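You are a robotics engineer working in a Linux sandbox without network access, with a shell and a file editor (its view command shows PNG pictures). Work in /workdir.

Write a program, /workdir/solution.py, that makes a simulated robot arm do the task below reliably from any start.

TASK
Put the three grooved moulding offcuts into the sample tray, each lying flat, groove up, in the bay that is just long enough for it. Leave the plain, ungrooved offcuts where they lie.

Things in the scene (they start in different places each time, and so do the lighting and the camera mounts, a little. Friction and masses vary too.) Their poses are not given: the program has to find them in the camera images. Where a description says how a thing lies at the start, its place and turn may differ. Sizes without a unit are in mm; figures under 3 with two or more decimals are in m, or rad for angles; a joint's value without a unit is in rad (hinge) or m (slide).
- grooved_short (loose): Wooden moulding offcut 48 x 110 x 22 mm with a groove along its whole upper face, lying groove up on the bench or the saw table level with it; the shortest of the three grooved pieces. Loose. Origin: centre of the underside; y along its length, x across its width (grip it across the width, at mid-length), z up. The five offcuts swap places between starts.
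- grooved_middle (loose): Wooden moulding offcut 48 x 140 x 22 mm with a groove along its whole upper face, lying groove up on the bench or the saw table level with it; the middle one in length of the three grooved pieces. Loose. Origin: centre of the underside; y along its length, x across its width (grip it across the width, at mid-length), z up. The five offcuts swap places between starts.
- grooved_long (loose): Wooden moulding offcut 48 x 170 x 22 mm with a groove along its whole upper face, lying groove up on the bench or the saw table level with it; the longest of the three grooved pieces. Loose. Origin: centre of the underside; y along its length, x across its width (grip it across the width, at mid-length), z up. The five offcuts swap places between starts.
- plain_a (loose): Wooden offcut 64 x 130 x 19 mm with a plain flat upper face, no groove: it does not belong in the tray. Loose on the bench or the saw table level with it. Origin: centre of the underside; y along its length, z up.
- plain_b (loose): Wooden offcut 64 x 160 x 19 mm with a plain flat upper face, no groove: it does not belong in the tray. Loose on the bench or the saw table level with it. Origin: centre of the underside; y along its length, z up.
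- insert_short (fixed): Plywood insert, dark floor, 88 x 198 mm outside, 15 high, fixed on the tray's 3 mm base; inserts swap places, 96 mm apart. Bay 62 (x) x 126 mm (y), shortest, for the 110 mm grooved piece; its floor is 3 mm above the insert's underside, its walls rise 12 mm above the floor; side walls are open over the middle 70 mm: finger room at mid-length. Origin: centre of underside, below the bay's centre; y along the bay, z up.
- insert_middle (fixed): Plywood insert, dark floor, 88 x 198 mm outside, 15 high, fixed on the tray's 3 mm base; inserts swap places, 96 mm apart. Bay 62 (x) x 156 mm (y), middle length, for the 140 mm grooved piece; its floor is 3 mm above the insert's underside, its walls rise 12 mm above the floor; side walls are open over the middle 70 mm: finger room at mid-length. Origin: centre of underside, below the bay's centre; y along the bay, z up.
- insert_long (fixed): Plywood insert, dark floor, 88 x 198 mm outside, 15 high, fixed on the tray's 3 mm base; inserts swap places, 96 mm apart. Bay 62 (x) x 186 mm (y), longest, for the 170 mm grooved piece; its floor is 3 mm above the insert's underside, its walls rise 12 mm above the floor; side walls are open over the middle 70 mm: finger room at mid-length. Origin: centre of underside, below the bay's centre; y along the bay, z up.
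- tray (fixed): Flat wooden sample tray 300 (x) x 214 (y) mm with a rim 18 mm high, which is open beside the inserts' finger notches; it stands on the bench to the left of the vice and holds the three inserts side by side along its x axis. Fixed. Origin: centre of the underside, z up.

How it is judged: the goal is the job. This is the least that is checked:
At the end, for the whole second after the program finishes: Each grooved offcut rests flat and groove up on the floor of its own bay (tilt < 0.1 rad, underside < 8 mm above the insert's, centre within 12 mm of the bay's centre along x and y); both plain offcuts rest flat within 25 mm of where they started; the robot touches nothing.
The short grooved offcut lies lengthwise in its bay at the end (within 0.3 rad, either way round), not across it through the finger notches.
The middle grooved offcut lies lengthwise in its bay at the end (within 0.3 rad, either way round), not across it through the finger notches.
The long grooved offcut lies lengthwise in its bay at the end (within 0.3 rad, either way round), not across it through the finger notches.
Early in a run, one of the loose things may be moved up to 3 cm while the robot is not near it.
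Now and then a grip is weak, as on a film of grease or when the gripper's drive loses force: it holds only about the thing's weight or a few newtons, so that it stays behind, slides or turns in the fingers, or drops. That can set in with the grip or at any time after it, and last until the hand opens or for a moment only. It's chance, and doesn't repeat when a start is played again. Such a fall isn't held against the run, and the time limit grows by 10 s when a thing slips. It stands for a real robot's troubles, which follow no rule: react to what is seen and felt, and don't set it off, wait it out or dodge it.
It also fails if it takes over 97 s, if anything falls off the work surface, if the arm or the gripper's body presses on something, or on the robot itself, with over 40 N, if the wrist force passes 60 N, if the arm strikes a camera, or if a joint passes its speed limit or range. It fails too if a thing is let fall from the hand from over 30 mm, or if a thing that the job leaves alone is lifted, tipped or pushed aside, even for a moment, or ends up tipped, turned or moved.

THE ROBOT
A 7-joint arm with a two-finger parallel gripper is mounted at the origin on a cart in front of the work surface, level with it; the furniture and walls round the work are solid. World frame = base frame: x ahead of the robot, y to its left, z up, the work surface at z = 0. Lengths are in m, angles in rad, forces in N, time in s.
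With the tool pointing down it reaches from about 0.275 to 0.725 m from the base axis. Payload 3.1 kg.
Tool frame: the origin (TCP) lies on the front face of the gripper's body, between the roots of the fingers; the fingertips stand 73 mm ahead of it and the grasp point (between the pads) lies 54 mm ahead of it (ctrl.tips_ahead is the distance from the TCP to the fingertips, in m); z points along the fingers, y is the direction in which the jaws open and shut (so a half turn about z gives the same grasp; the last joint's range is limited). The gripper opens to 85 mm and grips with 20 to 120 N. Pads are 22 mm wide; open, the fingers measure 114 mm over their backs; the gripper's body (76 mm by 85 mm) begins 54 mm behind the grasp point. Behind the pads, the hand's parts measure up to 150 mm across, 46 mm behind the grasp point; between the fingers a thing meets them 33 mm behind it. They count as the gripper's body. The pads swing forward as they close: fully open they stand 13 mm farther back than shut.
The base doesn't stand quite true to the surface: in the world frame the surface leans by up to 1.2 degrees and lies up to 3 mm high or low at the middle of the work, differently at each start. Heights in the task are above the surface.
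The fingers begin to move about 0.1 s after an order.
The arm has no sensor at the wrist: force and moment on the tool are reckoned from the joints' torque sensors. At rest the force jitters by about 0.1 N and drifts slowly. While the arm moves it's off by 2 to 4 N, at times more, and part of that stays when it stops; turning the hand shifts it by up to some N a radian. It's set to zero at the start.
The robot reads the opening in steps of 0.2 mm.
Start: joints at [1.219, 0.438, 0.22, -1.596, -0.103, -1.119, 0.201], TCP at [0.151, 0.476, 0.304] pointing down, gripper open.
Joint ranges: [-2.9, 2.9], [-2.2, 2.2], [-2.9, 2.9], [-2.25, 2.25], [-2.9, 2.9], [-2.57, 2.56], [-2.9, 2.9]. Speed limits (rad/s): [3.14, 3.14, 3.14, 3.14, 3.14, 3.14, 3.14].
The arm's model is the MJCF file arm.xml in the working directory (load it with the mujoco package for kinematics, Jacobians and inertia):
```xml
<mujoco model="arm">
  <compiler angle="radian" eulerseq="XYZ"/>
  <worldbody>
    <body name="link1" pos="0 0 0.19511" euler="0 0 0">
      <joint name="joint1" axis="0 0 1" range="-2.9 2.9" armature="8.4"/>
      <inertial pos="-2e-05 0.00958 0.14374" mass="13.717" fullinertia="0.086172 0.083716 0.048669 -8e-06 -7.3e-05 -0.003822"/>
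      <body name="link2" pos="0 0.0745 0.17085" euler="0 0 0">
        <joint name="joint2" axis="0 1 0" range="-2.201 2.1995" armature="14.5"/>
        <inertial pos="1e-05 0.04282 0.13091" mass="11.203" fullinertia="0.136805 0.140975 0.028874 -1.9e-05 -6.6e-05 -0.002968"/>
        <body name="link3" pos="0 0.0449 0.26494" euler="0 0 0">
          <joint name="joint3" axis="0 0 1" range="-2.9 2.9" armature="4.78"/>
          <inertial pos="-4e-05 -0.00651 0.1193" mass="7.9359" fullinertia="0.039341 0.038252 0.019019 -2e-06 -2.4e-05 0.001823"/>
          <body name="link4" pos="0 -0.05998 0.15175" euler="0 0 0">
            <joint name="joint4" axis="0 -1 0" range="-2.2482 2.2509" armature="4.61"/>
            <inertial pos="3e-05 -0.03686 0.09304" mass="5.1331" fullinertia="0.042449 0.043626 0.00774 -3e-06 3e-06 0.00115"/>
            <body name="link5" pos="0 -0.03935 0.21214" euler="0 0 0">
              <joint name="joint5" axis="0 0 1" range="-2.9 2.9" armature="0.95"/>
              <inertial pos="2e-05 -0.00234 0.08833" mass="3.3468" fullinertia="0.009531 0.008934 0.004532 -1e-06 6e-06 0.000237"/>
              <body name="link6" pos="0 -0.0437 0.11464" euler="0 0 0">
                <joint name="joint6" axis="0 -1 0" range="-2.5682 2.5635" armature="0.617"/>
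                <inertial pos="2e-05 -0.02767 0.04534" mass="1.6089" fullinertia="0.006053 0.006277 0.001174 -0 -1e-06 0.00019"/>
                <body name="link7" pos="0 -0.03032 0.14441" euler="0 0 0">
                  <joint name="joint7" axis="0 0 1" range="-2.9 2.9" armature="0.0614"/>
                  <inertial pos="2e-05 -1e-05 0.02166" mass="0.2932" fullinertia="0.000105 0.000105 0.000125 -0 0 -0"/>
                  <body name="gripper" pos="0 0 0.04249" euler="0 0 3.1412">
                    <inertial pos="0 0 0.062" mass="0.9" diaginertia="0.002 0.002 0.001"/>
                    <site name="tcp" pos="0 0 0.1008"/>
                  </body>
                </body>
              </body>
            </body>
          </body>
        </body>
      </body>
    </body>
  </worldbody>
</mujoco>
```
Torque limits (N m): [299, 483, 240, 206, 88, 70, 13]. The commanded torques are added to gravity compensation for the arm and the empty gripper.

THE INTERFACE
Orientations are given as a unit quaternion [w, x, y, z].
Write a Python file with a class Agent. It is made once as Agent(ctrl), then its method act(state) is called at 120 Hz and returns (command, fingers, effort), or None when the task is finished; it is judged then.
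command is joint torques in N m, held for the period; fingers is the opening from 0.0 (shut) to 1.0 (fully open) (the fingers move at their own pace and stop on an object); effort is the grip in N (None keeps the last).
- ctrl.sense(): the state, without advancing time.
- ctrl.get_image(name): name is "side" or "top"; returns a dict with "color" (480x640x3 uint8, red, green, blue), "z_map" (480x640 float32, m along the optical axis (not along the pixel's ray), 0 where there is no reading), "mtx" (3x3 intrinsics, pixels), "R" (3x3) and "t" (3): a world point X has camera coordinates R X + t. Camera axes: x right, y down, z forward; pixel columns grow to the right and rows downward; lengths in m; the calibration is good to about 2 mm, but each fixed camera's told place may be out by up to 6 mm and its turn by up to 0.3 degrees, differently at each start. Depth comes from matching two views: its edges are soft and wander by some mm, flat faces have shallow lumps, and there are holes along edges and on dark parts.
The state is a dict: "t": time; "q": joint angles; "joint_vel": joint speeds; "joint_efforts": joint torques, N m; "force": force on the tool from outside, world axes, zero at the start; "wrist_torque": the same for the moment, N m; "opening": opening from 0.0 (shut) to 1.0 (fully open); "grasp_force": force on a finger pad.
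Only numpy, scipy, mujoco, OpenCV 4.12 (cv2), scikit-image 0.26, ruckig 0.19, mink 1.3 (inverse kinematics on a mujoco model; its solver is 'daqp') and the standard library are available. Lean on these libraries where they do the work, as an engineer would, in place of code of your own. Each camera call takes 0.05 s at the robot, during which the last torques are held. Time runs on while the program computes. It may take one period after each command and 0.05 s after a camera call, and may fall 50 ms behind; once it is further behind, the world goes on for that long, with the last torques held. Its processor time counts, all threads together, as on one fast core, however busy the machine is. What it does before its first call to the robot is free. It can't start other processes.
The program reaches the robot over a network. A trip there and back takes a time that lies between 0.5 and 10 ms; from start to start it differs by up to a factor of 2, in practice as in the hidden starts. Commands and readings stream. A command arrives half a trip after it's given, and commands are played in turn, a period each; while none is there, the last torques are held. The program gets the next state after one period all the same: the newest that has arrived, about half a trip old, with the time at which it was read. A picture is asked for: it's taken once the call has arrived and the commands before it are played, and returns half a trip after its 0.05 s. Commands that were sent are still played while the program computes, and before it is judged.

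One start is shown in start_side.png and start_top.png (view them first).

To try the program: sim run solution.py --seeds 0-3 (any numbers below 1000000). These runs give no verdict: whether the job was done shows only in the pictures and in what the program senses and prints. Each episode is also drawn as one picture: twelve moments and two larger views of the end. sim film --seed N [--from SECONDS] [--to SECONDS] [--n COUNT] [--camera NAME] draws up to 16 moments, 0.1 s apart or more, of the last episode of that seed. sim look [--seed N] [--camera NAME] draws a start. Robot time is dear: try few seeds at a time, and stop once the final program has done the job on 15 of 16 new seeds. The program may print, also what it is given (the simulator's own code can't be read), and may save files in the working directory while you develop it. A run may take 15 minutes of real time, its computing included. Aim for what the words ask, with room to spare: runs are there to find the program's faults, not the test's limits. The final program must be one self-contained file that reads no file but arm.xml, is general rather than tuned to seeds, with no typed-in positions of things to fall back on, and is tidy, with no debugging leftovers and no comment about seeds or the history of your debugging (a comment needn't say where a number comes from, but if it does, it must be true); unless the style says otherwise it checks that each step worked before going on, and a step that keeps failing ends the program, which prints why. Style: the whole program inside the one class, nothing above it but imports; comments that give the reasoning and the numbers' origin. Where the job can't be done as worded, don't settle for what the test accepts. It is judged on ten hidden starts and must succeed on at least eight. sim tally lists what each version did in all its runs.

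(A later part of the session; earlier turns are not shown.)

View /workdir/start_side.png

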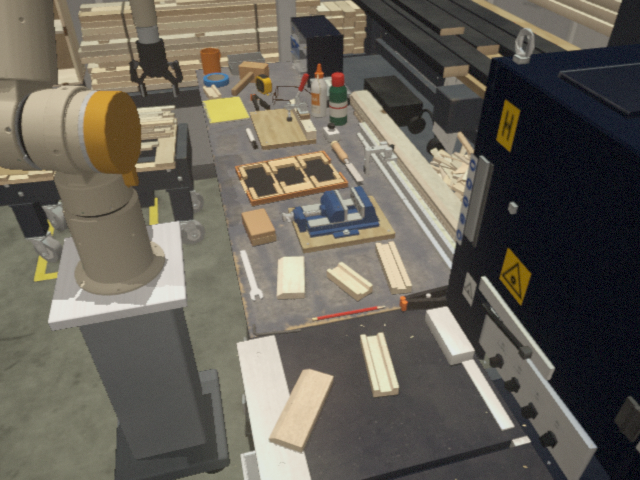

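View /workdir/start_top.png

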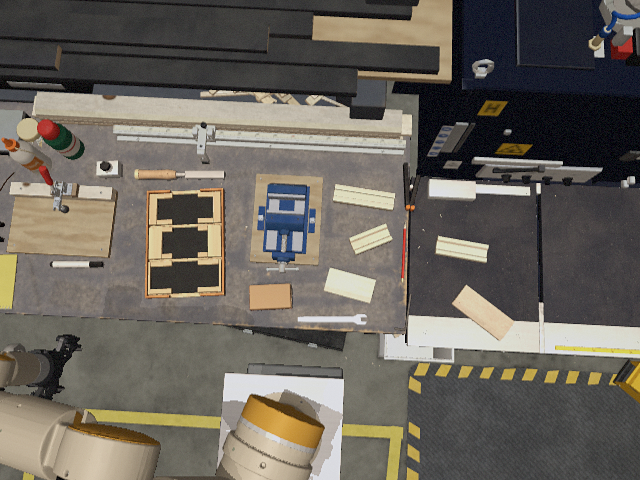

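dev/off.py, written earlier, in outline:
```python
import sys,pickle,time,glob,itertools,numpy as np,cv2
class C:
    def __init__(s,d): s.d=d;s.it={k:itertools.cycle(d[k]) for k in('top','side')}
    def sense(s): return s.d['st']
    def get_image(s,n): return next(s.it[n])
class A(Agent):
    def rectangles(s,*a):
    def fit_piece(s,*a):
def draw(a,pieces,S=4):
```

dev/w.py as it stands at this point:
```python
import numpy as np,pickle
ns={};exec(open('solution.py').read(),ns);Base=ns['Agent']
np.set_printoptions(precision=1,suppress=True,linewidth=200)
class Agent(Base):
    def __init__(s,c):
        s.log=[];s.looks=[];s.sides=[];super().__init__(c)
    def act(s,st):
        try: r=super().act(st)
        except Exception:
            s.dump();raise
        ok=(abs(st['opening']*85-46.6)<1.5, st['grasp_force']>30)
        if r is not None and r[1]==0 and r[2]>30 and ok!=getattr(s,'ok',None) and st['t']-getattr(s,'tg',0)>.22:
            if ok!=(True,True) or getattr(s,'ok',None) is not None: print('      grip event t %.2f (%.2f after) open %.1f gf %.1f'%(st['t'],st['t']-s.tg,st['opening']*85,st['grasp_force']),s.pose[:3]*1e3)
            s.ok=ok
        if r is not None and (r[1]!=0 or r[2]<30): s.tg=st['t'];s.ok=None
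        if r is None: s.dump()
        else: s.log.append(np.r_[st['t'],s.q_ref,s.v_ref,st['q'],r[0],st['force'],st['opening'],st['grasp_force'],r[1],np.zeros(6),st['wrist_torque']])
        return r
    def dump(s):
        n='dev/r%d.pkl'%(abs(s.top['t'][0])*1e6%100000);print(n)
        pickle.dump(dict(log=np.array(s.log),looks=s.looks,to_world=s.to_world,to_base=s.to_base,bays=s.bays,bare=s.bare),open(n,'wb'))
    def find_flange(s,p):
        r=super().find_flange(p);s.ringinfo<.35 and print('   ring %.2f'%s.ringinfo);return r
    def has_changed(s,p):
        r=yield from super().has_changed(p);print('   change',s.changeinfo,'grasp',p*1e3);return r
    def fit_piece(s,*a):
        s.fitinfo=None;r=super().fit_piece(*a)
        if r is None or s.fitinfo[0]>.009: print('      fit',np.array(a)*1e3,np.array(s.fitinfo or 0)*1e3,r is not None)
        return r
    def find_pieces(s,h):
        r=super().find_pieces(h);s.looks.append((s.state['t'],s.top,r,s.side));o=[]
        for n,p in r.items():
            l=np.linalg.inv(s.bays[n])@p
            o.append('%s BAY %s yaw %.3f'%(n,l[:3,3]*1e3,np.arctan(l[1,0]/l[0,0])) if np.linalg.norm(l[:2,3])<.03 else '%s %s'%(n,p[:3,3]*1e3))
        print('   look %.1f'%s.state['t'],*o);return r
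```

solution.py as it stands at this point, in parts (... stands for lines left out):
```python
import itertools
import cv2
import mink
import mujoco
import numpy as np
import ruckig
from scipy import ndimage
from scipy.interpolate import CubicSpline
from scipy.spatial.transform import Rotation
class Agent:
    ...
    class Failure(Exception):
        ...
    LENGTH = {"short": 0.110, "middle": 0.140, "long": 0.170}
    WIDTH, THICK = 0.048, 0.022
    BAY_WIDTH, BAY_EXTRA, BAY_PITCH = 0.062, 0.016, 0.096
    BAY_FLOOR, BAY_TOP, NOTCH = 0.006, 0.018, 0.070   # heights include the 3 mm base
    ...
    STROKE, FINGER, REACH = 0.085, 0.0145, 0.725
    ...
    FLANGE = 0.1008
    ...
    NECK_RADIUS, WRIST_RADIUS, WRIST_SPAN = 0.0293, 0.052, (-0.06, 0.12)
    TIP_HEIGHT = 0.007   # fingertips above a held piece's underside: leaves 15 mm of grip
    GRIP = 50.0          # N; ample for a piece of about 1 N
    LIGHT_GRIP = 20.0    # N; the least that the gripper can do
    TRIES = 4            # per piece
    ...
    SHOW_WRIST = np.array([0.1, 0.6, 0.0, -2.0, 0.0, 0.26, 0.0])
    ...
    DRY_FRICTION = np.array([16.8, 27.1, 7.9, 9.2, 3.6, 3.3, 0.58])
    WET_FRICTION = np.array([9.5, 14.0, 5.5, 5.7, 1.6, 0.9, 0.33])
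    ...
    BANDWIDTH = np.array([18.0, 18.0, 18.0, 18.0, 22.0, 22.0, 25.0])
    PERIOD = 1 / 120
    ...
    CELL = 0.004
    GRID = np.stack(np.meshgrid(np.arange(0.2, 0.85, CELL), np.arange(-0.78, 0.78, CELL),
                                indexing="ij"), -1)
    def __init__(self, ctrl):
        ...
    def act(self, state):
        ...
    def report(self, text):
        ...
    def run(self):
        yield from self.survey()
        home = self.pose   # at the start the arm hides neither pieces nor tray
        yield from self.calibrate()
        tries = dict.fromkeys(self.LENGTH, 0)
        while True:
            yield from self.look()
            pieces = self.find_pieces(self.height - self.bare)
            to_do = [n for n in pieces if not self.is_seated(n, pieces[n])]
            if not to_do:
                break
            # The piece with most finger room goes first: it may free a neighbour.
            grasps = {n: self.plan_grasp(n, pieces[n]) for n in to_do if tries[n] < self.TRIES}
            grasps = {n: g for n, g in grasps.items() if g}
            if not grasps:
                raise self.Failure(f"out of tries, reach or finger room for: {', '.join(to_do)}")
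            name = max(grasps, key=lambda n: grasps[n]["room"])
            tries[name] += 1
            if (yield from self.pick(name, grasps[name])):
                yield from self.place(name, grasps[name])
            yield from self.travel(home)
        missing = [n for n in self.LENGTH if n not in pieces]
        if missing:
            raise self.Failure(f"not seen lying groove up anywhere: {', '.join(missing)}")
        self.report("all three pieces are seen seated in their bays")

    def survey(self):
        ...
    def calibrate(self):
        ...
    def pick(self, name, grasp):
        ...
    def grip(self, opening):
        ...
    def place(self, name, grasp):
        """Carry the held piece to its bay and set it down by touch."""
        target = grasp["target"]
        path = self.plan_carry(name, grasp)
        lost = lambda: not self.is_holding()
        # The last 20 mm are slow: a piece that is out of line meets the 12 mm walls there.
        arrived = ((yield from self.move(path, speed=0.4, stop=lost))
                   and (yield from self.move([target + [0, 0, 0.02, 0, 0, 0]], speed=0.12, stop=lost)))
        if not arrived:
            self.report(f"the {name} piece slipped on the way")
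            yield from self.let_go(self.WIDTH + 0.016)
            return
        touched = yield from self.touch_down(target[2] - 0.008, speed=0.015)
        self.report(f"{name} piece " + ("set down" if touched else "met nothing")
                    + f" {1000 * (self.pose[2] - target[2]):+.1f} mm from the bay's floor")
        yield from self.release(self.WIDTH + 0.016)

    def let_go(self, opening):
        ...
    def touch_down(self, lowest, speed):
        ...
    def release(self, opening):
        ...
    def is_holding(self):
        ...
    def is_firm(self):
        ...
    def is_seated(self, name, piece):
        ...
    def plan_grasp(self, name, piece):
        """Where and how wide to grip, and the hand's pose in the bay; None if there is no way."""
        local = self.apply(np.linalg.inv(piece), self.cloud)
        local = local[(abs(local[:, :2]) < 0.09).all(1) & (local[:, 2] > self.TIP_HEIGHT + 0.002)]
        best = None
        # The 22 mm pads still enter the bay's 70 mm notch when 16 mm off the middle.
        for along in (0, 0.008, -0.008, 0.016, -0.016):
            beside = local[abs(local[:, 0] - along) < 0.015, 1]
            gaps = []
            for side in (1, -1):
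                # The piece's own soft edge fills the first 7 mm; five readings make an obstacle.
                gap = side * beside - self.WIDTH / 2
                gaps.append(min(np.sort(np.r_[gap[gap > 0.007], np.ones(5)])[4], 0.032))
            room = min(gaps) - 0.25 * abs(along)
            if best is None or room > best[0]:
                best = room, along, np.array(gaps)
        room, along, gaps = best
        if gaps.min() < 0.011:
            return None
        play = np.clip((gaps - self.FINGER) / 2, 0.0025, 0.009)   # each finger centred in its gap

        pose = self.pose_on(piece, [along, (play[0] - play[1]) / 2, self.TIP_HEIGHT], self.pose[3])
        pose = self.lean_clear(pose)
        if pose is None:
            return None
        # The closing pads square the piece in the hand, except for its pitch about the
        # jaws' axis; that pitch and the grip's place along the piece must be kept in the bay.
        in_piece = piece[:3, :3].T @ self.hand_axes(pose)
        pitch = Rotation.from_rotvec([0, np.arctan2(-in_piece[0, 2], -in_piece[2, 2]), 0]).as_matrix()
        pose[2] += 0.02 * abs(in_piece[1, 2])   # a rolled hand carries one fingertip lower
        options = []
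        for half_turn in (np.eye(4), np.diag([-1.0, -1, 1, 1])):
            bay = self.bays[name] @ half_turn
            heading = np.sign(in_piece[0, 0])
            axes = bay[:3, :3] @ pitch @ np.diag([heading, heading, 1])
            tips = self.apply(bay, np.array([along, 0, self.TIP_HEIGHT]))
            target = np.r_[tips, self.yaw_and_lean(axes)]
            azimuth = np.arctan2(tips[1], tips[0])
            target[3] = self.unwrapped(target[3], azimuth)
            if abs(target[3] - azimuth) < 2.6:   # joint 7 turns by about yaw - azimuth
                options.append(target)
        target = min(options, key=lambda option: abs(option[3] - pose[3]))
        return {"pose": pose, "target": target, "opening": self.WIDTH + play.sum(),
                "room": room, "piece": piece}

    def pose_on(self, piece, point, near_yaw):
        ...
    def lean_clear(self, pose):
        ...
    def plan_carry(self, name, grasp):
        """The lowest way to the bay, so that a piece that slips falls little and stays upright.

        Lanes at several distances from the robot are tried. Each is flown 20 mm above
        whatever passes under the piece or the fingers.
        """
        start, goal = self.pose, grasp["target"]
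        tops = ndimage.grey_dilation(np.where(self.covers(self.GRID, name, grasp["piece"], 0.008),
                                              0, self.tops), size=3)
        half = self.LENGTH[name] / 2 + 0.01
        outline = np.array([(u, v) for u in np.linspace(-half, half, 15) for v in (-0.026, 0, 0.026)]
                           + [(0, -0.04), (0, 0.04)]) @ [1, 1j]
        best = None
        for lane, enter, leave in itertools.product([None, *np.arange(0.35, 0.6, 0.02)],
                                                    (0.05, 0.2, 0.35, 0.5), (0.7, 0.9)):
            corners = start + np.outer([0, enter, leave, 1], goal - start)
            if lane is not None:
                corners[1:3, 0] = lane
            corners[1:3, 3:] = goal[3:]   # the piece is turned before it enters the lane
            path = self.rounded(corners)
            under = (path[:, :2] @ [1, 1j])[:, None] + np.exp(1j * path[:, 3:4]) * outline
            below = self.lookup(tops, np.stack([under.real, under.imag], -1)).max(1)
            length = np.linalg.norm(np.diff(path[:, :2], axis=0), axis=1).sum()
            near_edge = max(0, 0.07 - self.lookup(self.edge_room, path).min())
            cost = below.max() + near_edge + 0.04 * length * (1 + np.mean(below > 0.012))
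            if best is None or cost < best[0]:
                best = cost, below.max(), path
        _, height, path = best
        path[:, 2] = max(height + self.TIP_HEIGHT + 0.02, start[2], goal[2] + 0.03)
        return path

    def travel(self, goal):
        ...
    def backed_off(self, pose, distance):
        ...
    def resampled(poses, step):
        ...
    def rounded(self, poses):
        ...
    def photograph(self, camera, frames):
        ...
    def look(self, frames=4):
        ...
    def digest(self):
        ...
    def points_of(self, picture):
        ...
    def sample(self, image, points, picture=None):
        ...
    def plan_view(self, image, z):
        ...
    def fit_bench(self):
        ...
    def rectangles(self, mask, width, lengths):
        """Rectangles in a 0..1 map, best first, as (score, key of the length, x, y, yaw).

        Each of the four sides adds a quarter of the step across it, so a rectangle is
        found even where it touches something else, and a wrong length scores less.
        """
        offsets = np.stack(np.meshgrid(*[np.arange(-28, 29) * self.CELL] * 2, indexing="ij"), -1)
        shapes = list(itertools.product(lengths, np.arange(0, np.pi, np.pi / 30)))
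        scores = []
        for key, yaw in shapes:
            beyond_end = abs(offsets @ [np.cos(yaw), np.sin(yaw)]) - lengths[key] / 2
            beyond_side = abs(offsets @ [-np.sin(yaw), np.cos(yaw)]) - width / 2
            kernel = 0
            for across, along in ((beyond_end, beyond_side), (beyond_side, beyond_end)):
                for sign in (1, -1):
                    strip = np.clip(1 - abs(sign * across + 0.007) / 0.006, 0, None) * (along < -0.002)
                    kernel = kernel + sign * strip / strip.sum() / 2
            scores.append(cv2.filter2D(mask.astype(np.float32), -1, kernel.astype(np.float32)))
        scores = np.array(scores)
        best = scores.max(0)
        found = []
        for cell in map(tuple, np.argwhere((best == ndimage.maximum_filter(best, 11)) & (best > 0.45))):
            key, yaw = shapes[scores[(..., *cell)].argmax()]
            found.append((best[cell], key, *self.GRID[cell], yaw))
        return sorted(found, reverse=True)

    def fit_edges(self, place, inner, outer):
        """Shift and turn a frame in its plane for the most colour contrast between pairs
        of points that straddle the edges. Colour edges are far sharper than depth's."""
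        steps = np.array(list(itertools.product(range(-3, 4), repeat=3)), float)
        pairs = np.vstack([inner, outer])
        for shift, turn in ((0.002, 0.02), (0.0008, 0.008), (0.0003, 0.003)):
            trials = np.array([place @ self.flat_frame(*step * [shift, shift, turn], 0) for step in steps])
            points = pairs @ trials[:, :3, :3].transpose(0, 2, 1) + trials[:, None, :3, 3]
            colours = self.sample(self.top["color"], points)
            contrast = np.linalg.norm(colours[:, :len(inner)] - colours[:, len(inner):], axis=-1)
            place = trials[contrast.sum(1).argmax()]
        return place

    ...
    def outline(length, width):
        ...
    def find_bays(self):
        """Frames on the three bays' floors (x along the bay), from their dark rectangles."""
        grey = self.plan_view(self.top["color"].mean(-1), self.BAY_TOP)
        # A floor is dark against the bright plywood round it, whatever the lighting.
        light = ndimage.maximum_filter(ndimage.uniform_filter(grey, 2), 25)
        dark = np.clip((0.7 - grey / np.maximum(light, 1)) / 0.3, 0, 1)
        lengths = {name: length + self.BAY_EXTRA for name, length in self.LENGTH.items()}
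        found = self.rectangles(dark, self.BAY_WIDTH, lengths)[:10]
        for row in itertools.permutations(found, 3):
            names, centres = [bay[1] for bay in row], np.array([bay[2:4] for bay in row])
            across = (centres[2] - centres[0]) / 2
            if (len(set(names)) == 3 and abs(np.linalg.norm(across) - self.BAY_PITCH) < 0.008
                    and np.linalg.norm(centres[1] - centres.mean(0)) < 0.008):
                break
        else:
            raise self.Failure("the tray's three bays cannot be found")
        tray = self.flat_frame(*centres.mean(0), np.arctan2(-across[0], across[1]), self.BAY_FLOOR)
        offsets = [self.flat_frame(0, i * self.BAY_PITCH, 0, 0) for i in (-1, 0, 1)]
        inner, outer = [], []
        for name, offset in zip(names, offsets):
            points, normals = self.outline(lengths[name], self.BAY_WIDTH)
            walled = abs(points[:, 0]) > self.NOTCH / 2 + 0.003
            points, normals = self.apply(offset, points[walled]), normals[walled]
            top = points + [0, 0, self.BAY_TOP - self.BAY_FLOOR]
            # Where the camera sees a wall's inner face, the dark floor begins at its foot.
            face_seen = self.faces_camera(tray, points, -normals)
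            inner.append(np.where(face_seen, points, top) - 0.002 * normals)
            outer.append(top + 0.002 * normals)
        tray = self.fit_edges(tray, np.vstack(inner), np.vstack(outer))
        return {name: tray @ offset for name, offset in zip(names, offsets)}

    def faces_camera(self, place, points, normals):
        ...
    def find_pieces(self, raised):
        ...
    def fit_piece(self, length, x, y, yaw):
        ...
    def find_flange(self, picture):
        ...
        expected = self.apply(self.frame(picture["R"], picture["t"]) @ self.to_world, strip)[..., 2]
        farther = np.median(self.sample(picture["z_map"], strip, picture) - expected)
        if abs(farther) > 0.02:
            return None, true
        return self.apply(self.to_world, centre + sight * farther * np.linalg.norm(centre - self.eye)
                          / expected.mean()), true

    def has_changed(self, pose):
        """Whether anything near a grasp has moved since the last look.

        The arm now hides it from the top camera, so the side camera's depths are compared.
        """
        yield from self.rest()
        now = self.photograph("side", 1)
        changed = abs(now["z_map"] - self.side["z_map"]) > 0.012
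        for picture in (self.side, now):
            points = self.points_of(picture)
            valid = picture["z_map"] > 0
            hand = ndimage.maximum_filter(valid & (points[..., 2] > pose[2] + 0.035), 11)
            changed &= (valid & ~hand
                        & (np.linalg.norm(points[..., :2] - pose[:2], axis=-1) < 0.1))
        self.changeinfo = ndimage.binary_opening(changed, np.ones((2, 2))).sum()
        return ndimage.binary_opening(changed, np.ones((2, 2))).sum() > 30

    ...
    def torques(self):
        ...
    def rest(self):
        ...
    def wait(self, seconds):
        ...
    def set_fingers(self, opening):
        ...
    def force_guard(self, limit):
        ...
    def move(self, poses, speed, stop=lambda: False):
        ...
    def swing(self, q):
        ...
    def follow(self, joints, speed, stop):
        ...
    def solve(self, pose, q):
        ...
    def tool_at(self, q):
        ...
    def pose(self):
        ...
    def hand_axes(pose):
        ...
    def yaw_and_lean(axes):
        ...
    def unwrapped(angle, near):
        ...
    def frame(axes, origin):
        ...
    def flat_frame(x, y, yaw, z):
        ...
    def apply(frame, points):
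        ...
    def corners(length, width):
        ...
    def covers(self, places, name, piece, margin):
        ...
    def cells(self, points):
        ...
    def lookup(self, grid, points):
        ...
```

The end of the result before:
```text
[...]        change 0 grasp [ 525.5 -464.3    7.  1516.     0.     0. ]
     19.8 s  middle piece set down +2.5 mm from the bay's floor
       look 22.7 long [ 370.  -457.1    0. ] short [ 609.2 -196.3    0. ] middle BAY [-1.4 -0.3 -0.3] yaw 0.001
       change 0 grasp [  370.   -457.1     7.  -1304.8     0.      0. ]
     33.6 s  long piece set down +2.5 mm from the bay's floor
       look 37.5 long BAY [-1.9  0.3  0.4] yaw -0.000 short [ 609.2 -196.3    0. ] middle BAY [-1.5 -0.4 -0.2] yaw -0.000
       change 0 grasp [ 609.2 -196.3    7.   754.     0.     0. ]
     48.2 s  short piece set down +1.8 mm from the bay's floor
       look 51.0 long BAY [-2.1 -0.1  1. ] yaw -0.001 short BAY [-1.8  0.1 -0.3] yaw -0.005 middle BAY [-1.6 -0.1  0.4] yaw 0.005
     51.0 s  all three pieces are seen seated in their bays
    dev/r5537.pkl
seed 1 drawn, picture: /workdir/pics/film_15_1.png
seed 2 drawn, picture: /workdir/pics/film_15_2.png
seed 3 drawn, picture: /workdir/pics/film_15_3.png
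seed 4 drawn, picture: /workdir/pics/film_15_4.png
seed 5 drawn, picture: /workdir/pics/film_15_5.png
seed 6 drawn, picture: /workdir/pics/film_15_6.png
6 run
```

```bash
cd /workdir; python3 - <<'E'
s=open('solution.py').read()
def rep(a,b):
    global s
    assert s.count(a)==1,a
    s=s.replace(a,b)
rep(s[s.index("        shapes = list(itertools.product(lengths"):s.index("    def fit_edges")],'''        yaws = np.arange(0, np.pi, np.pi / 30)
        found = []
        for key, length in lengths.items():
            scores = []
            for yaw in yaws:
                beyond_end = abs(offsets @ [np.cos(yaw), np.sin(yaw)]) - length / 2
                beyond_side = abs(offsets @ [-np.sin(yaw), np.cos(yaw)]) - width / 2
                kernel = 0
                for across, along in ((beyond_end, beyond_side), (beyond_side, beyond_end)):
                    for sign in (1, -1):
                        strip = np.clip(1 - abs(sign * across + 0.007) / 0.006, 0, 1) * (along < -0.002)
                        kernel = kernel + sign * strip / strip.sum() / 2
                scores.append(cv2.filter2D(mask.astype(np.float32), -1, kernel.astype(np.float32)))
            scores = np.array(scores)
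            best = scores.max(0)
            for i, j in np.argwhere((best == ndimage.maximum_filter(best, 11)) & (best > 0.5)):
                found.append((best[i, j], key, *self.GRID[i, j], yaws[scores[:, i, j].argmax()]))
        return sorted(found, reverse=True)

''')
rep(s[s.index("        found = self.rectangles(dark"):s.index("        tray = self.flat_frame(*centres")],'''        found = self.rectangles(dark, self.BAY_WIDTH, lengths)
        choices = [[bay for bay in found if bay[1] == name][:8] for name in lengths]
        rows = (row for trio in itertools.product(*choices) for row in itertools.permutations(trio))
        for row in sorted(rows, key=lambda row: -sum(bay[0] for bay in row)):
            names, centres = [bay[1] for bay in row], np.array([bay[2:4] for bay in row])
            across = (centres[2] - centres[0]) / 2
            if (abs(np.linalg.norm(across) - self.BAY_PITCH) < 0.008
                    and np.linalg.norm(centres[1] - centres.mean(0)) < 0.008):
                break
        else:
            raise self.Failure("the tray's three bays cannot be found")
''')
rep(s[s.index("        local = local[(abs(local[:, :2]) < 0.09)"):s.index("            gaps = []")],'''        local = local[(abs(local[:, :2]) < 0.09).all(1)]
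        best = None
        # The 22 mm pads still enter the bay's 70 mm notch when 16 mm off the middle.
        # A shallow grip is the last resort, for a piece that lies against the tray's walls.
        for along, tip in itertools.product((0, 0.008, -0.008, 0.016, -0.016), (self.TIP_HEIGHT, 0.014)):
            beside = local[(abs(local[:, 0] - along) < 0.015) & (local[:, 2] > tip + 0.002), 1]
''')
rep('''            room = min(gaps) - 0.25 * abs(along)
            if best is None or room > best[0]:
                best = room, along, np.array(gaps)
        room, along, gaps = best
''','''            room = min(gaps) - 0.25 * abs(along) - 2 * (tip - self.TIP_HEIGHT)
            if best is None or room > best[0]:
                best = room, along, tip, np.array(gaps)
        room, along, tip, gaps = best
''')
rep("(play[0] - play[1]) / 2, self.TIP_HEIGHT]","(play[0] - play[1]) / 2, tip]")
rep("np.array([along, 0, self.TIP_HEIGHT])","np.array([along, 0, tip])")
rep('"room": room, "piece": piece}','"room": room, "piece": piece, "tip": tip}')
rep("max(height + self.TIP_HEIGHT + 0.02,",'max(height + grasp["tip"] + 0.02,')
rep('''            # The piece with most finger room goes first: it may free a neighbour.
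''','''            # A piece that slipped goes first, as it may lie on another's bay. Otherwise
            # it is the one with most finger room: it may free a neighbour.
''')
rep('key=lambda n: grasps[n]["room"])','key=lambda n: (tries[n], grasps[n]["room"]))')
rep('''        lost = lambda: not self.is_holding()
''','''        knocked = self.force_guard(20)

        def lost():
            return not self.is_holding() or knocked()

''')
rep('slipped on the way")','slipped or met something on the way")')
open('solution.py','w').write(s)
E
cat > dev/ch.py <<'E'
import sys;sys.path.insert(0,'dev')
from off import *
for f in sorted(glob.glob('dev/r*.pkl')):
    D=pickle.load(open(f,'rb'))
    if len(D['looks'][0])<4: continue
    a=Agent.__new__(Agent);a.to_world=D['to_world'];a.side=D['looks'][0][3];a.photograph=lambda *x:D['looks'][1][3]
    o=[]
    for n,p in D['looks'][0][2].items():
        list(a.has_changed(np.r_[p[:3,3]+[0,0,.007],0,0,0]));o.append((n,round(np.linalg.norm(p[:3,3]-D['looks'][1][2][n][:3,3])*1e3),int(a.changeinfo)))
    print(f,o)
E
python3 dev/ch.py; OMP_NUM_THREADS=1 python3 dev/off.py | grep -v "rects\|fit"
python3 - <<'E'
w=open('/workdir/dev/w.py').read()
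w=w.replace("s.looks=[];","s.looks=[];s.chg=[];").replace("bare=s.bare)","bare=s.bare,chg=s.chg)").replace("    def has_changed","""    def photograph(s,c,n):
        p=super().photograph(c,n)
        if c=='side': s.lastside=p
        return p
    def has_changed""").replace("print('   change'","s.chg.append((s.changeinfo,p,s.side,s.lastside));print('   change'")
open('/workdir/dev/w.py','w').write(w)
open('/workdir/dev/inj.py','w').write('''exec(open('dev/w.py').read());W=Agent
class Agent(W):
    """drops the carried piece at chosen y"""
    def place(s,n,g):
        if not hasattr(s,'drops'):
            r=np.random.default_rng(int(abs(s.top['t'][0])*1e6));s.drops=list(r.uniform(-.12,.3,3));s.until=0
        s.carry=True;s.y0=s.pose[1];yield from super().place(n,g);s.carry=False
    def act(s,st):
        r=super().act(st)
        if r is None or not hasattr(s,'drops'): return r
        if s.carry and s.drops and s.y0<-.1 and s.tool_at(st['q'])[1,3]>s.drops[0]:
            print('   INJECT drop at t %.1f y %.3f'%(st['t'],s.drops.pop(0)));s.until=st['t']+.2;s.carry=False
        return (r[0],.62,r[2]) if st['t']<s.until else r
''')
E
```

```bash
cd /workdir; sim run dev/inj.py --seeds 7-10
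```

```text
dev/r5537.pkl [('middle', 0, 0), ('long', 0, 0), ('short', 20, 344)]
dev/r68177.pkl [('short', 0, 46), ('middle', 29, 1281), ('long', 0, 0)]
dev/r69401.pkl [('long', 0, 0), ('short', 0, 0), ('middle', 23, 774)]
dev/r76860.pkl [('short', 18, 746), ('middle', 0, 0), ('long', 0, 0)]
dev/r78211.pkl [('short', 21, 842), ('long', 0, 0), ('middle', 0, 0)]
dev/r78762.pkl [('middle', 0, 0), ('short', 20, 778), ('long', 0, 374)]
dev/cap0.pkl
 survey 1.4791018962860107 0.13663581458727253 [ 0.151  0.477  0.22   1.264 -0.028  0.01 ]
0.6399221420288086
Traceback (most recent call last):
  File "/workdir/dev/off.py", line 28, in <module>
    a.pose=home;t=time.time();g=a.plan_grasp(n,p);t1=time.time()-t
    ^^^^^^
AttributeError: property 'pose' of 'A' object has no setter
```

```text
seed 7: stopped at 86.81 s: the program stopped with an error, or used up its computing time (86.81 s, 2.96 s of it while the program computed)
  peaks (forces smoothed over 0.04 s; joint_speed as a share of its limit): {'wrist_N': 31.75, 'joint_speed': 0.57}
  printed:
    Traceback (most recent call last):
      File "/workdir/dev/inj.py", line 9, in act
        r=super().act(st)
      File "<string>", line 16, in act
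      File "<string>", line 21, in dump
    OSError: [Errno 27] File too large
       look 0.0 long [ 563.4 -424.6    0. ] short [ 391.2 -170.7    0. ] middle [ 635.9 -177.9    0. ]
      7.5 s  camera error at the wrist (mm): [[-3.3, -0.2, 1.8], [-1.6, -1.3, 0.5]]
       look 7.5 long [ 586.2 -415.9    0. ] short [ 391.2 -170.7    0. ] middle [ 635.9 -177.8    0. ]
       change 0 grasp [ 586.2 -415.9    7.  1573.9    0.     0. ]
       INJECT drop at t 16.5 y 0.009
          grip event t 16.66 (3.14 after) open 47.7 gf 8.5 [370.   61.5  64.7]
          grip event t 16.67 (3.15 after) open 48.7 gf 0.0 [370.   64.9  64.7]
          grip event t 16.88 (3.37 after) open 48.1 gf 0.0 [372.  151.3  64.7]
          grip event t 16.91 (3.39 after) open 44.3 gf 0.0 [372.4 161.3  64.7]
     17.2 s  the long piece slipped or met something on the way
       look 20.2 middle [ 635.8 -177.8    0. ] short [ 391.1 -170.6    0. ] long [414.3 120.7   0. ]
       change 10 grasp [ 412.3  136.6    7.  1722.8    0.     0. ]
     27.7 s  long piece set down +14.5 mm from the bay's floor
       look 30.4 long BAY [ 9.3 -0.8 -0.8] yaw 0.008 short [ 391.1 -170.6    0. ] middle [ 635.9 -177.9    0. ]
       change 0 grasp [ 391.1 -170.6    7.  1555.9    0.     0. ]
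          grip event t 35.39 (0.23 after) open 47.7 gf 5.1 [ 391.1 -170.6    7. ]
     35.4 s  weak grip; gripping again
       INJECT drop at t 38.3 y 0.033
          grip event t 38.46 (2.04 after) open 47.7 gf 6.2 [370.   81.5  65.1]
          grip event t 38.47 (2.05 after) open 48.7 gf 0.0 [370.   84.5  65.1]
          grip event t 38.69 (2.27 after) open 48.1 gf 0.0 [375.7 159.3  65.1]
          grip event t 38.72 (2.30 after) open 44.3 gf 0.0 [378.7 166.7  65.1]
     39.0 s  the short piece slipped or met something on the way
       look 42.0 short [400.3 133.3   0. ] long BAY [ 9.5 -1.  -1.1] yaw 0.008 middle [ 635.7 -177.8    0. ]
       change 15 grasp [ 398.7  141.2    7.  1763.8    0.     0. ]
     50.8 s  short piece set down -0.5 mm from the bay's floor
       look 53.7 short BAY [-1.4  1.5  0.9] yaw -0.003 long BAY [ 9.6 -0.9 -1. ] yaw 0.008 middle [ 635.9 -177.9    0. ]
       change 0 grasp [ 635.9 -177.9    7.  1519.6    0.     0. ]
          grip event t 58.88 (0.39 after) open 47.2 gf 25.0 [ 635.9 -177.9    8.6]
     59.0 s  the grip on the middle piece gave way in the lift
          grip event t 59.41 (0.92 after) open 46.8 gf 44.6 [ 635.9 -177.9    5.1]
       look 63.1 long BAY [ 9.4 -0.8 -0.7] yaw 0.008 short BAY [-1.2  1.2  0.7] yaw -0.000 middle [ 637.7 -178.     0. ]
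       change 7 grasp [ 637.7 -178.     7.  1527.7    0.     0. ]
       INJECT drop at t 71.1 y 0.229
          grip event t 71.17 (3.43 after) open 47.7 gf 7.4 [435.5 271.8  64.9]
          grip event t 71.18 (3.44 after) open 48.7 gf 0.0 [437.3 274.4  64.9]
          grip event t 71.40 (3.66 after) open 48.1 gf 0.0 [471.  322.7  64.9]
          grip event t 71.42 (3.68 after) open 44.3 gf 0.0 [472.9 325.4  64.9]
     71.6 s  the middle piece slipped or met something on the way
          fit [ 140.   448.   308.  1570.8] [ 16.7   3.2 -17.8   5.3] True
       look 76.1 short BAY [-1.4  0.5  0.5] yaw -0.004 long BAY [ 9.6 -0.6 -1. ] yaw 0.011 middle [449.1 304.3  16.7]
       change 6 grasp [ 448.9  296.3   23.6 1558.6    3.   -17.9]
     83.7 s  middle piece set down -0.8 mm from the bay's floor
       look 86.5 short BAY [-1.4  1.3  1.1] yaw -0.000 middle BAY [-1.1 -1.  -0.3] yaw -0.004 long BAY [ 9.5 -0.7 -1. ] yaw 0.009
     86.5 s  all three pieces are seen seated in their bays
    dev/r98485.pkl
seed 8: stopped at 90.23 s: the program stopped with an error, or used up its computing time (90.23 s, 3.88 s of it while the program computed)
  peaks (forces smoothed over 0.04 s; joint_speed as a share of its limit): {'wrist_N': 15.42, 'joint_speed': 0.48}
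  printed:
    Traceback (most recent call last):
      File "/workdir/dev/inj.py", line 9, in act
        r=super().act(st)
      File "<string>", line 16, in act
      File "<string>", line 21, in dump
    OSError: [Errno 27] File too large
       look 0.0 long [ 436.6 -520.4    0. ] middle [ 514.6 -200.1    0. ] short [ 575.3 -409.4    0. ]
      7.6 s  camera error at the wrist (mm): [[1.5, 1.6, -5.0], [-0.0, 1.7, -1.5]]
       look 7.6 long [ 436.6 -520.3    0. ] short [ 592.1 -404.5    0. ] middle [ 514.7 -200.1    0. ]
       change 0 grasp [ 436.6 -520.3    7.  1573.9    0.     0. ]
       INJECT drop at t 16.5 y 0.074
          grip event t 16.59 (3.16 after) open 47.9 gf 0.8 [381.8 118.9  67.7]
          grip event t 16.60 (3.17 after) open 49.0 gf 0.0 [382.2 122.2  67.7]
          grip event t 16.82 (3.38 after) open 48.1 gf 0.0 [393.8 207.3  67.7]
          grip event t 16.84 (3.41 after) open 44.3 gf 0.0 [395.1 216.3  67.7]
     17.1 s  the long piece slipped or met something on the way
          fit [ 170.   412.   188.  1780.2] [  16.  -125.2   46.     5. ] True
       look 20.1 short [ 592.1 -404.8    0. ] middle [ 514.5 -200.     0. ] long [410.6 185.9  16. ]
       change 33 grasp [ 410.7  186.9   23.  1794.9 -132.8   16.7]
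     22.7 s  something by the long piece has moved; looking again
          fit [ 170.   412.   188.  1780.2] [  17.  -122.1   42.3    4.9] True
       look 24.7 middle [ 514.6 -200.     0. ] long [410.5 185.9  17. ] short [ 591.9 -404.7    0. ]
       change 13 grasp [ 410.6  186.8   23.9 1801.3 -128.9   13.3]
     32.8 s  long piece set down +0.7 mm from the bay's floor
       look 35.8 long BAY [-0.2 -0.3 -0.2] yaw -0.004 short [ 592.1 -404.7    0. ] middle [ 514.8 -200.     0. ]
       change 0 grasp [ 592.1 -404.7    7.  1216.7    0.     0. ]
       INJECT drop at t 45.0 y 0.174
          grip event t 45.14 (3.96 after) open 47.2 gf 29.5 [455.2 209.3  67.4]
          grip event t 45.16 (3.97 after) open 49.0 gf 0.0 [458.7 214.8  67.4]
          grip event t 45.38 (4.19 after) open 48.1 gf 0.0 [491.7 267.7  67.4]
          grip event t 45.40 (4.22 after) open 44.3 gf 0.0 [493.7 270.9  67.4]
     45.5 s  the short piece slipped or met something on the way
          fit [ 110.  480.  256. 1885.] [  15.  -146.3   94.     5. ] True
       look 50.2 long BAY [-0.1 -0.1 -0.1] yaw -0.004 short [477.8 254.3  15.2] middle [ 514.7 -199.9    0. ]
       change 33 grasp [ 478.1  255.5   22.1 1890.5 -169.2   44. ]
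     52.8 s  something by the short piece has moved; looking again
          fit [ 110.  480.  256. 1885.] [  15.3 -170.   128.9    5.3] True
       look 54.8 long BAY [-0.2 -0.  -0.2] yaw -0.004 short [476.8 254.9  15.5] middle [ 514.5 -200.     0. ]
       change 0 grasp [ 477.3  256.3   22.3 1876.3 -202.8   71.2]
     63.0 s  short piece set down +1.8 mm from the bay's floor
       look 66.0 short BAY [-1.6 -1.2  0.4] yaw 0.020 long BAY [-0.4  0.4  0.2] yaw -0.004 middle [ 514.6 -200.1    0. ]
       change 0 grasp [ 514.6 -200.1    7.  1634.5    0.     0. ]
       INJECT drop at t 72.8 y -0.087
          grip event t 72.89 (2.04 after) open 47.2 gf 29.4 [370.7 -54.8  67.4]
          grip event t 72.91 (2.06 after) open 49.0 gf 0.0 [370.4 -49.3  67.4]
          grip event t 73.12 (2.28 after) open 48.1 gf 0.1 [370.   27.7  67.4]
          grip event t 73.15 (2.30 after) open 44.5 gf 0.0 [370.   36.8  67.4]
     73.4 s  the middle piece slipped or met something on the way
          fit [ 140.   372.   -52.  1466.1] [ 20.1 285.4  71.8   4.8] True
       look 76.7 long BAY [-0.2 -0.1  0.1] yaw -0.004 short BAY [-1.6 -1.2  0.8] yaw 0.014 middle [368.5 -47.1  20.1]
       change 0 grasp [ 369.   -49.1   26.8 1563.2  290.6   69. ]
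     86.9 s  middle piece set down -0.1 mm from the bay's floor
       look 90.0 long BAY [-0.1 -0.5  0.2] yaw -0.001 short BAY [-1.5 -1.   0.1] yaw 0.016 middle BAY [-1.9 -1.7 -0.9] yaw -0.000
     90.0 s  all three pieces are seen seated in their bays
    dev/r48594.pkl
seed 9: stopped at 69.21 s: the program stopped with an error, or used up its computing time (69.21 s, 3.1 s of it while the program computed)
  peaks (forces smoothed over 0.04 s; joint_speed as a share of its limit): {'wrist_N': 26.96, 'joint_speed': 0.48}
  printed:
    Traceback (most recent call last):
      File "/workdir/dev/inj.py", line 9, in act
        r=super().act(st)
      File "<string>", line 16, in act
      File "<string>", line 21, in dump
    OSError: [Errno 27] File too large
       look 0.0 long [ 469.2 -419.7    0. ] short [ 402.3 -181.9    0. ] middle [ 555.  -198.8    0. ]
      7.5 s  camera error at the wrist (mm): [[-7.8, -1.1, 5.0], [-9.5, -3.3, 4.9]]
       look 7.5 long [ 469.3 -419.7    0. ] short [ 389.  -162.1    0. ] middle [ 555.  -198.8    0. ]
       change 0 grasp [ 469.3 -419.7    7.   520.8    0.     0. ]
       INJECT drop at t 15.4 y -0.057
          grip event t 15.54 (2.55 after) open 47.7 gf 8.5 [370.2 -16.6  65.6]
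          grip event t 15.55 (2.56 after) open 48.7 gf 0.0 [370.1 -13.7  65.6]
          grip event t 15.77 (2.78 after) open 48.1 gf 0.0 [370.   66.2  65.6]
          grip event t 15.79 (2.80 after) open 44.3 gf 0.0 [370.   75.8  65.6]
     16.1 s  the long piece slipped or met something on the way
          fit [ 170.   372.    20.  1675.5] [ 36.4  -1.6 -48.5   4.7] True
       look 19.3 short [ 389.2 -162.2    0. ] middle [ 555.1 -198.9    0. ] long [368.9  21.7  36.5]
       change 102 grasp [ 368.5   21.7   43.5 1675.4    3.6  -48.4]
     22.1 s  something by the long piece has moved; looking again
          fit [ 170.   372.    20.  1675.5] [ 35.7 -12.8 -42.1   4.9] True
       look 24.2 short [ 389.  -162.1    0. ] middle [ 555.2 -198.9    0. ] long [368.8  21.5  35.7]
       change 74 grasp [ 368.5   21.6   42.7 1675.5   -8.3  -43.2]
     26.9 s  something by the long piece has moved; looking again
          fit [ 170.   372.    20.  1675.5] [ 36.4   2.1 -37.3   4.6] True
       look 29.1 short [ 389.2 -162.2    0. ] middle [ 555.2 -198.8    0. ] long [368.6  21.8  36.4]
       change 63 grasp [ 368.4   21.7   43.4 1675.4    6.1  -36.8]
     31.7 s  something by the long piece has moved; looking again
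          fit [ 170.   372.    20.  1675.5] [ 36.3  -0.7 -43.    4.9] True
       look 33.9 short [ 389.  -162.1    0. ] middle [ 555.1 -198.9    0. ] long [368.8  21.7  36.3]
       change 11 grasp [ 389.  -162.1    7.  1353.1    0.     0. ]
       INJECT drop at t 41.1 y 0.137
          grip event t 41.17 (2.72 after) open 47.7 gf 7.6 [382.1 185.8  86.2]
          grip event t 41.18 (2.73 after) open 48.7 gf 0.0 [382.9 189.   86.2]
          grip event t 41.41 (2.95 after) open 48.1 gf 0.0 [400.  255.8  86.2]
          grip event t 41.43 (2.98 after) open 44.3 gf 0.0 [401.1 259.8  86.2]
     41.6 s  the short piece slipped or met something on the way
          fit [ 110.  400.  244. 1885.] [  13.  -116.6    2.7    4.7] True
          fit [ 170.   372.    20.  1675.5] [ 36.4  -9.3 -29.8   5. ] True
       look 47.0 short [400.1 238.7  13. ] middle [ 555.1 -198.9    0. ] long [368.5  21.5  36.4]
       change 14 grasp [ 399.9  239.5   20.  1825.  -113.8  -26.8]
     54.9 s  short piece set down +0.0 mm from the bay's floor
          fit [ 170.   372.    20.  1675.5] [ 36.1  -9.8 -18.2   4.7] True
       look 57.8 short BAY [-1.6 -0.4 -0.9] yaw 0.002 middle [ 555.3 -198.8    0. ] long [368.3  21.5  36.1]
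       change 0 grasp [ 555.3 -198.8    7.  1446.1    0.     0. ]
       INJECT drop at t 65.2 y 0.040
          grip event t 65.36 (2.82 after) open 47.7 gf 6.5 [390.3  83.9  87.8]
          grip event t 65.37 (2.82 after) open 48.7 gf 0.0 [390.4  86.8  87.8]
          grip event t 65.58 (3.04 after) open 48.1 gf 0.0 [410.2 158.6  87.8]
          grip event t 65.61 (3.07 after) open 44.3 gf 0.0 [415.2 166.2  87.8]
     65.9 s  the middle piece slipped or met something on the way
          fit [ 170.   372.    20.  1675.5] [ 36.   -4.2 -65.1   4.6] True
          fit [ 140.   340.    -4.  3036.9] [   7.8 -693.3   -5.6   -0.8] False
       look 68.9 short BAY [-1.5 -0.4 -0.7] yaw -0.000 long [369.3  21.8  36. ]
    Stopped at 68.9 s: out of tries, reach or finger room for: long
    dev/r3125.pkl
seed 10: stopped at 67.68 s: the force at the wrist passed 60 N (67.68 s, 3.54 s of it while the program computed)
  peaks (forces smoothed over 0.04 s; joint_speed as a share of its limit): {'wrist_N': 60.27, 'joint_speed': 0.48}
  printed:
       look 0.0 long [ 444.3 -457.1    0. ] short [ 664.1 -191.5    0. ] middle [ 572.2 -421.9    0. ]
       ring 0.32
      7.5 s  camera error at the wrist (mm): [[-0.3, -2.3, 3.1], [-1.3, -2.5, 0.1]]
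       look 7.5 long [ 430.6 -447.3    0. ] short [ 664.  -191.4    0. ] middle [ 572.3 -422.     0. ]
       change 0 grasp [  430.6  -447.3     7.  -1262.8     0.      0. ]
          grip event t 13.25 (0.22 after) open 47.7 gf 5.3 [ 430.6 -447.3    7. ]
     13.3 s  weak grip; gripping again
       INJECT drop at t 17.0 y -0.014
          grip event t 17.11 (2.83 after) open 47.9 gf 1.3 [370.   38.   67.6]
          grip event t 17.12 (2.84 after) open 49.0 gf 0.0 [370.   41.4  67.6]
          grip event t 17.33 (3.06 after) open 48.1 gf 0.0 [370.4 127.8  67.6]
          grip event t 17.36 (3.08 after) open 44.3 gf 0.0 [370.4 137.8  67.6]
     17.6 s  the long piece slipped or met something on the way
          fit [ 170.   388.    92.  1466.1] [36.8  3.8 60.2  4.9] True
       look 21.4 short [ 664.1 -191.4    0. ] middle [ 571.9 -421.8    0. ] long [379.6  86.3  36.8]
       change 47 grasp [ 380.    86.3   43.8 1494.     8.5   59.8]
     24.1 s  something by the long piece has moved; looking again
          fit [ 170.   388.    92.  1466.1] [36.9  1.2 34.   4.4] True
       look 26.1 short [ 664.1 -191.4    0. ] middle [ 572.3 -422.1    0. ] long [380.1  86.5  36.9]
       change 69 grasp [ 380.4   86.5   43.9 1495.1    3.7   33.9]
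     28.6 s  something by the long piece has moved; looking again
          fit [ 170.   384.    92.  1466.1] [36.3  1.3 58.8  4.2] True
       look 30.6 short [ 664.  -191.5    0. ] middle [ 572.1 -422.     0. ] long [379.7  86.5  36.3]
       change 43 grasp [ 380.2   86.5   43.3 1494.     5.7   58.6]
     33.1 s  something by the long piece has moved; looking again
          fit [ 170.   388.    92.  1466.1] [36.9 12.4 58.6  4.5] True
       look 35.1 short [ 663.9 -191.3    0. ] middle [ 572.2 -422.     0. ] long [379.6  86.5  36.9]
       change 0 grasp [ 663.9 -191.3    8.5  975.8  -22.2  -76.9]
       INJECT drop at t 42.8 y 0.058
          grip event t 42.95 (3.06 after) open 48.1 gf 9.7 [390.3 110.6  88.8]
          grip event t 42.96 (3.07 after) open 49.0 gf 0.0 [390.4 113.7  88.8]
          grip event t 43.18 (3.29 after) open 48.1 gf 0.0 [409.4 195.3  88.8]
          grip event t 43.21 (3.32 after) open 44.3 gf 0.0 [413.5 204.   88.8]
     43.5 s  the short piece slipped or met something on the way
          fit [ 110.   396.    72.  1675.5] [  61.3 -455.9   89.5    4.1] True
       look 46.4 middle [ 571.9 -421.8    0. ] short [388.5  63.5  61.4]
       change 50 grasp [ 388.8   66.7   67.6 1640.2 -480.4   51.8]
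     48.6 s  something by the short piece has moved; looking again
          fit [ 110.   396.    72.  1675.5] [  61.5 -460.   109.9    3.9] True
       look 50.3 middle [ 572. -422.    0.] short [388.3  63.   61.8]
       change 24 grasp [ 388.8   66.3   68.  1660.2 -488.    67.3]
     58.5 s  short piece set down +13.8 mm from the bay's floor
          fit [ 110.   396.   244.  1570.8] [17.8 32.2 32.5  4.9] True
          fit [ 170.   476.   344.  1466.1] [ 13.8 111.2 -15.9   4.8] True
       look 61.3 middle [ 572.2 -421.8    0. ] short [393.4 242.1  17.8] long [471.9 340.5  13.8]
       change 4 grasp [ 393.6  241.9   24.7 1571.6   32.    32.8]
seed 7 drawn, picture: /workdir/pics/film_19_7.png
seed 8 drawn, picture: /workdir/pics/film_19_8.png
seed 9 drawn, picture: /workdir/pics/film_19_9.png
seed 10 drawn, picture: /workdir/pics/film_19_10.png
4 run
```

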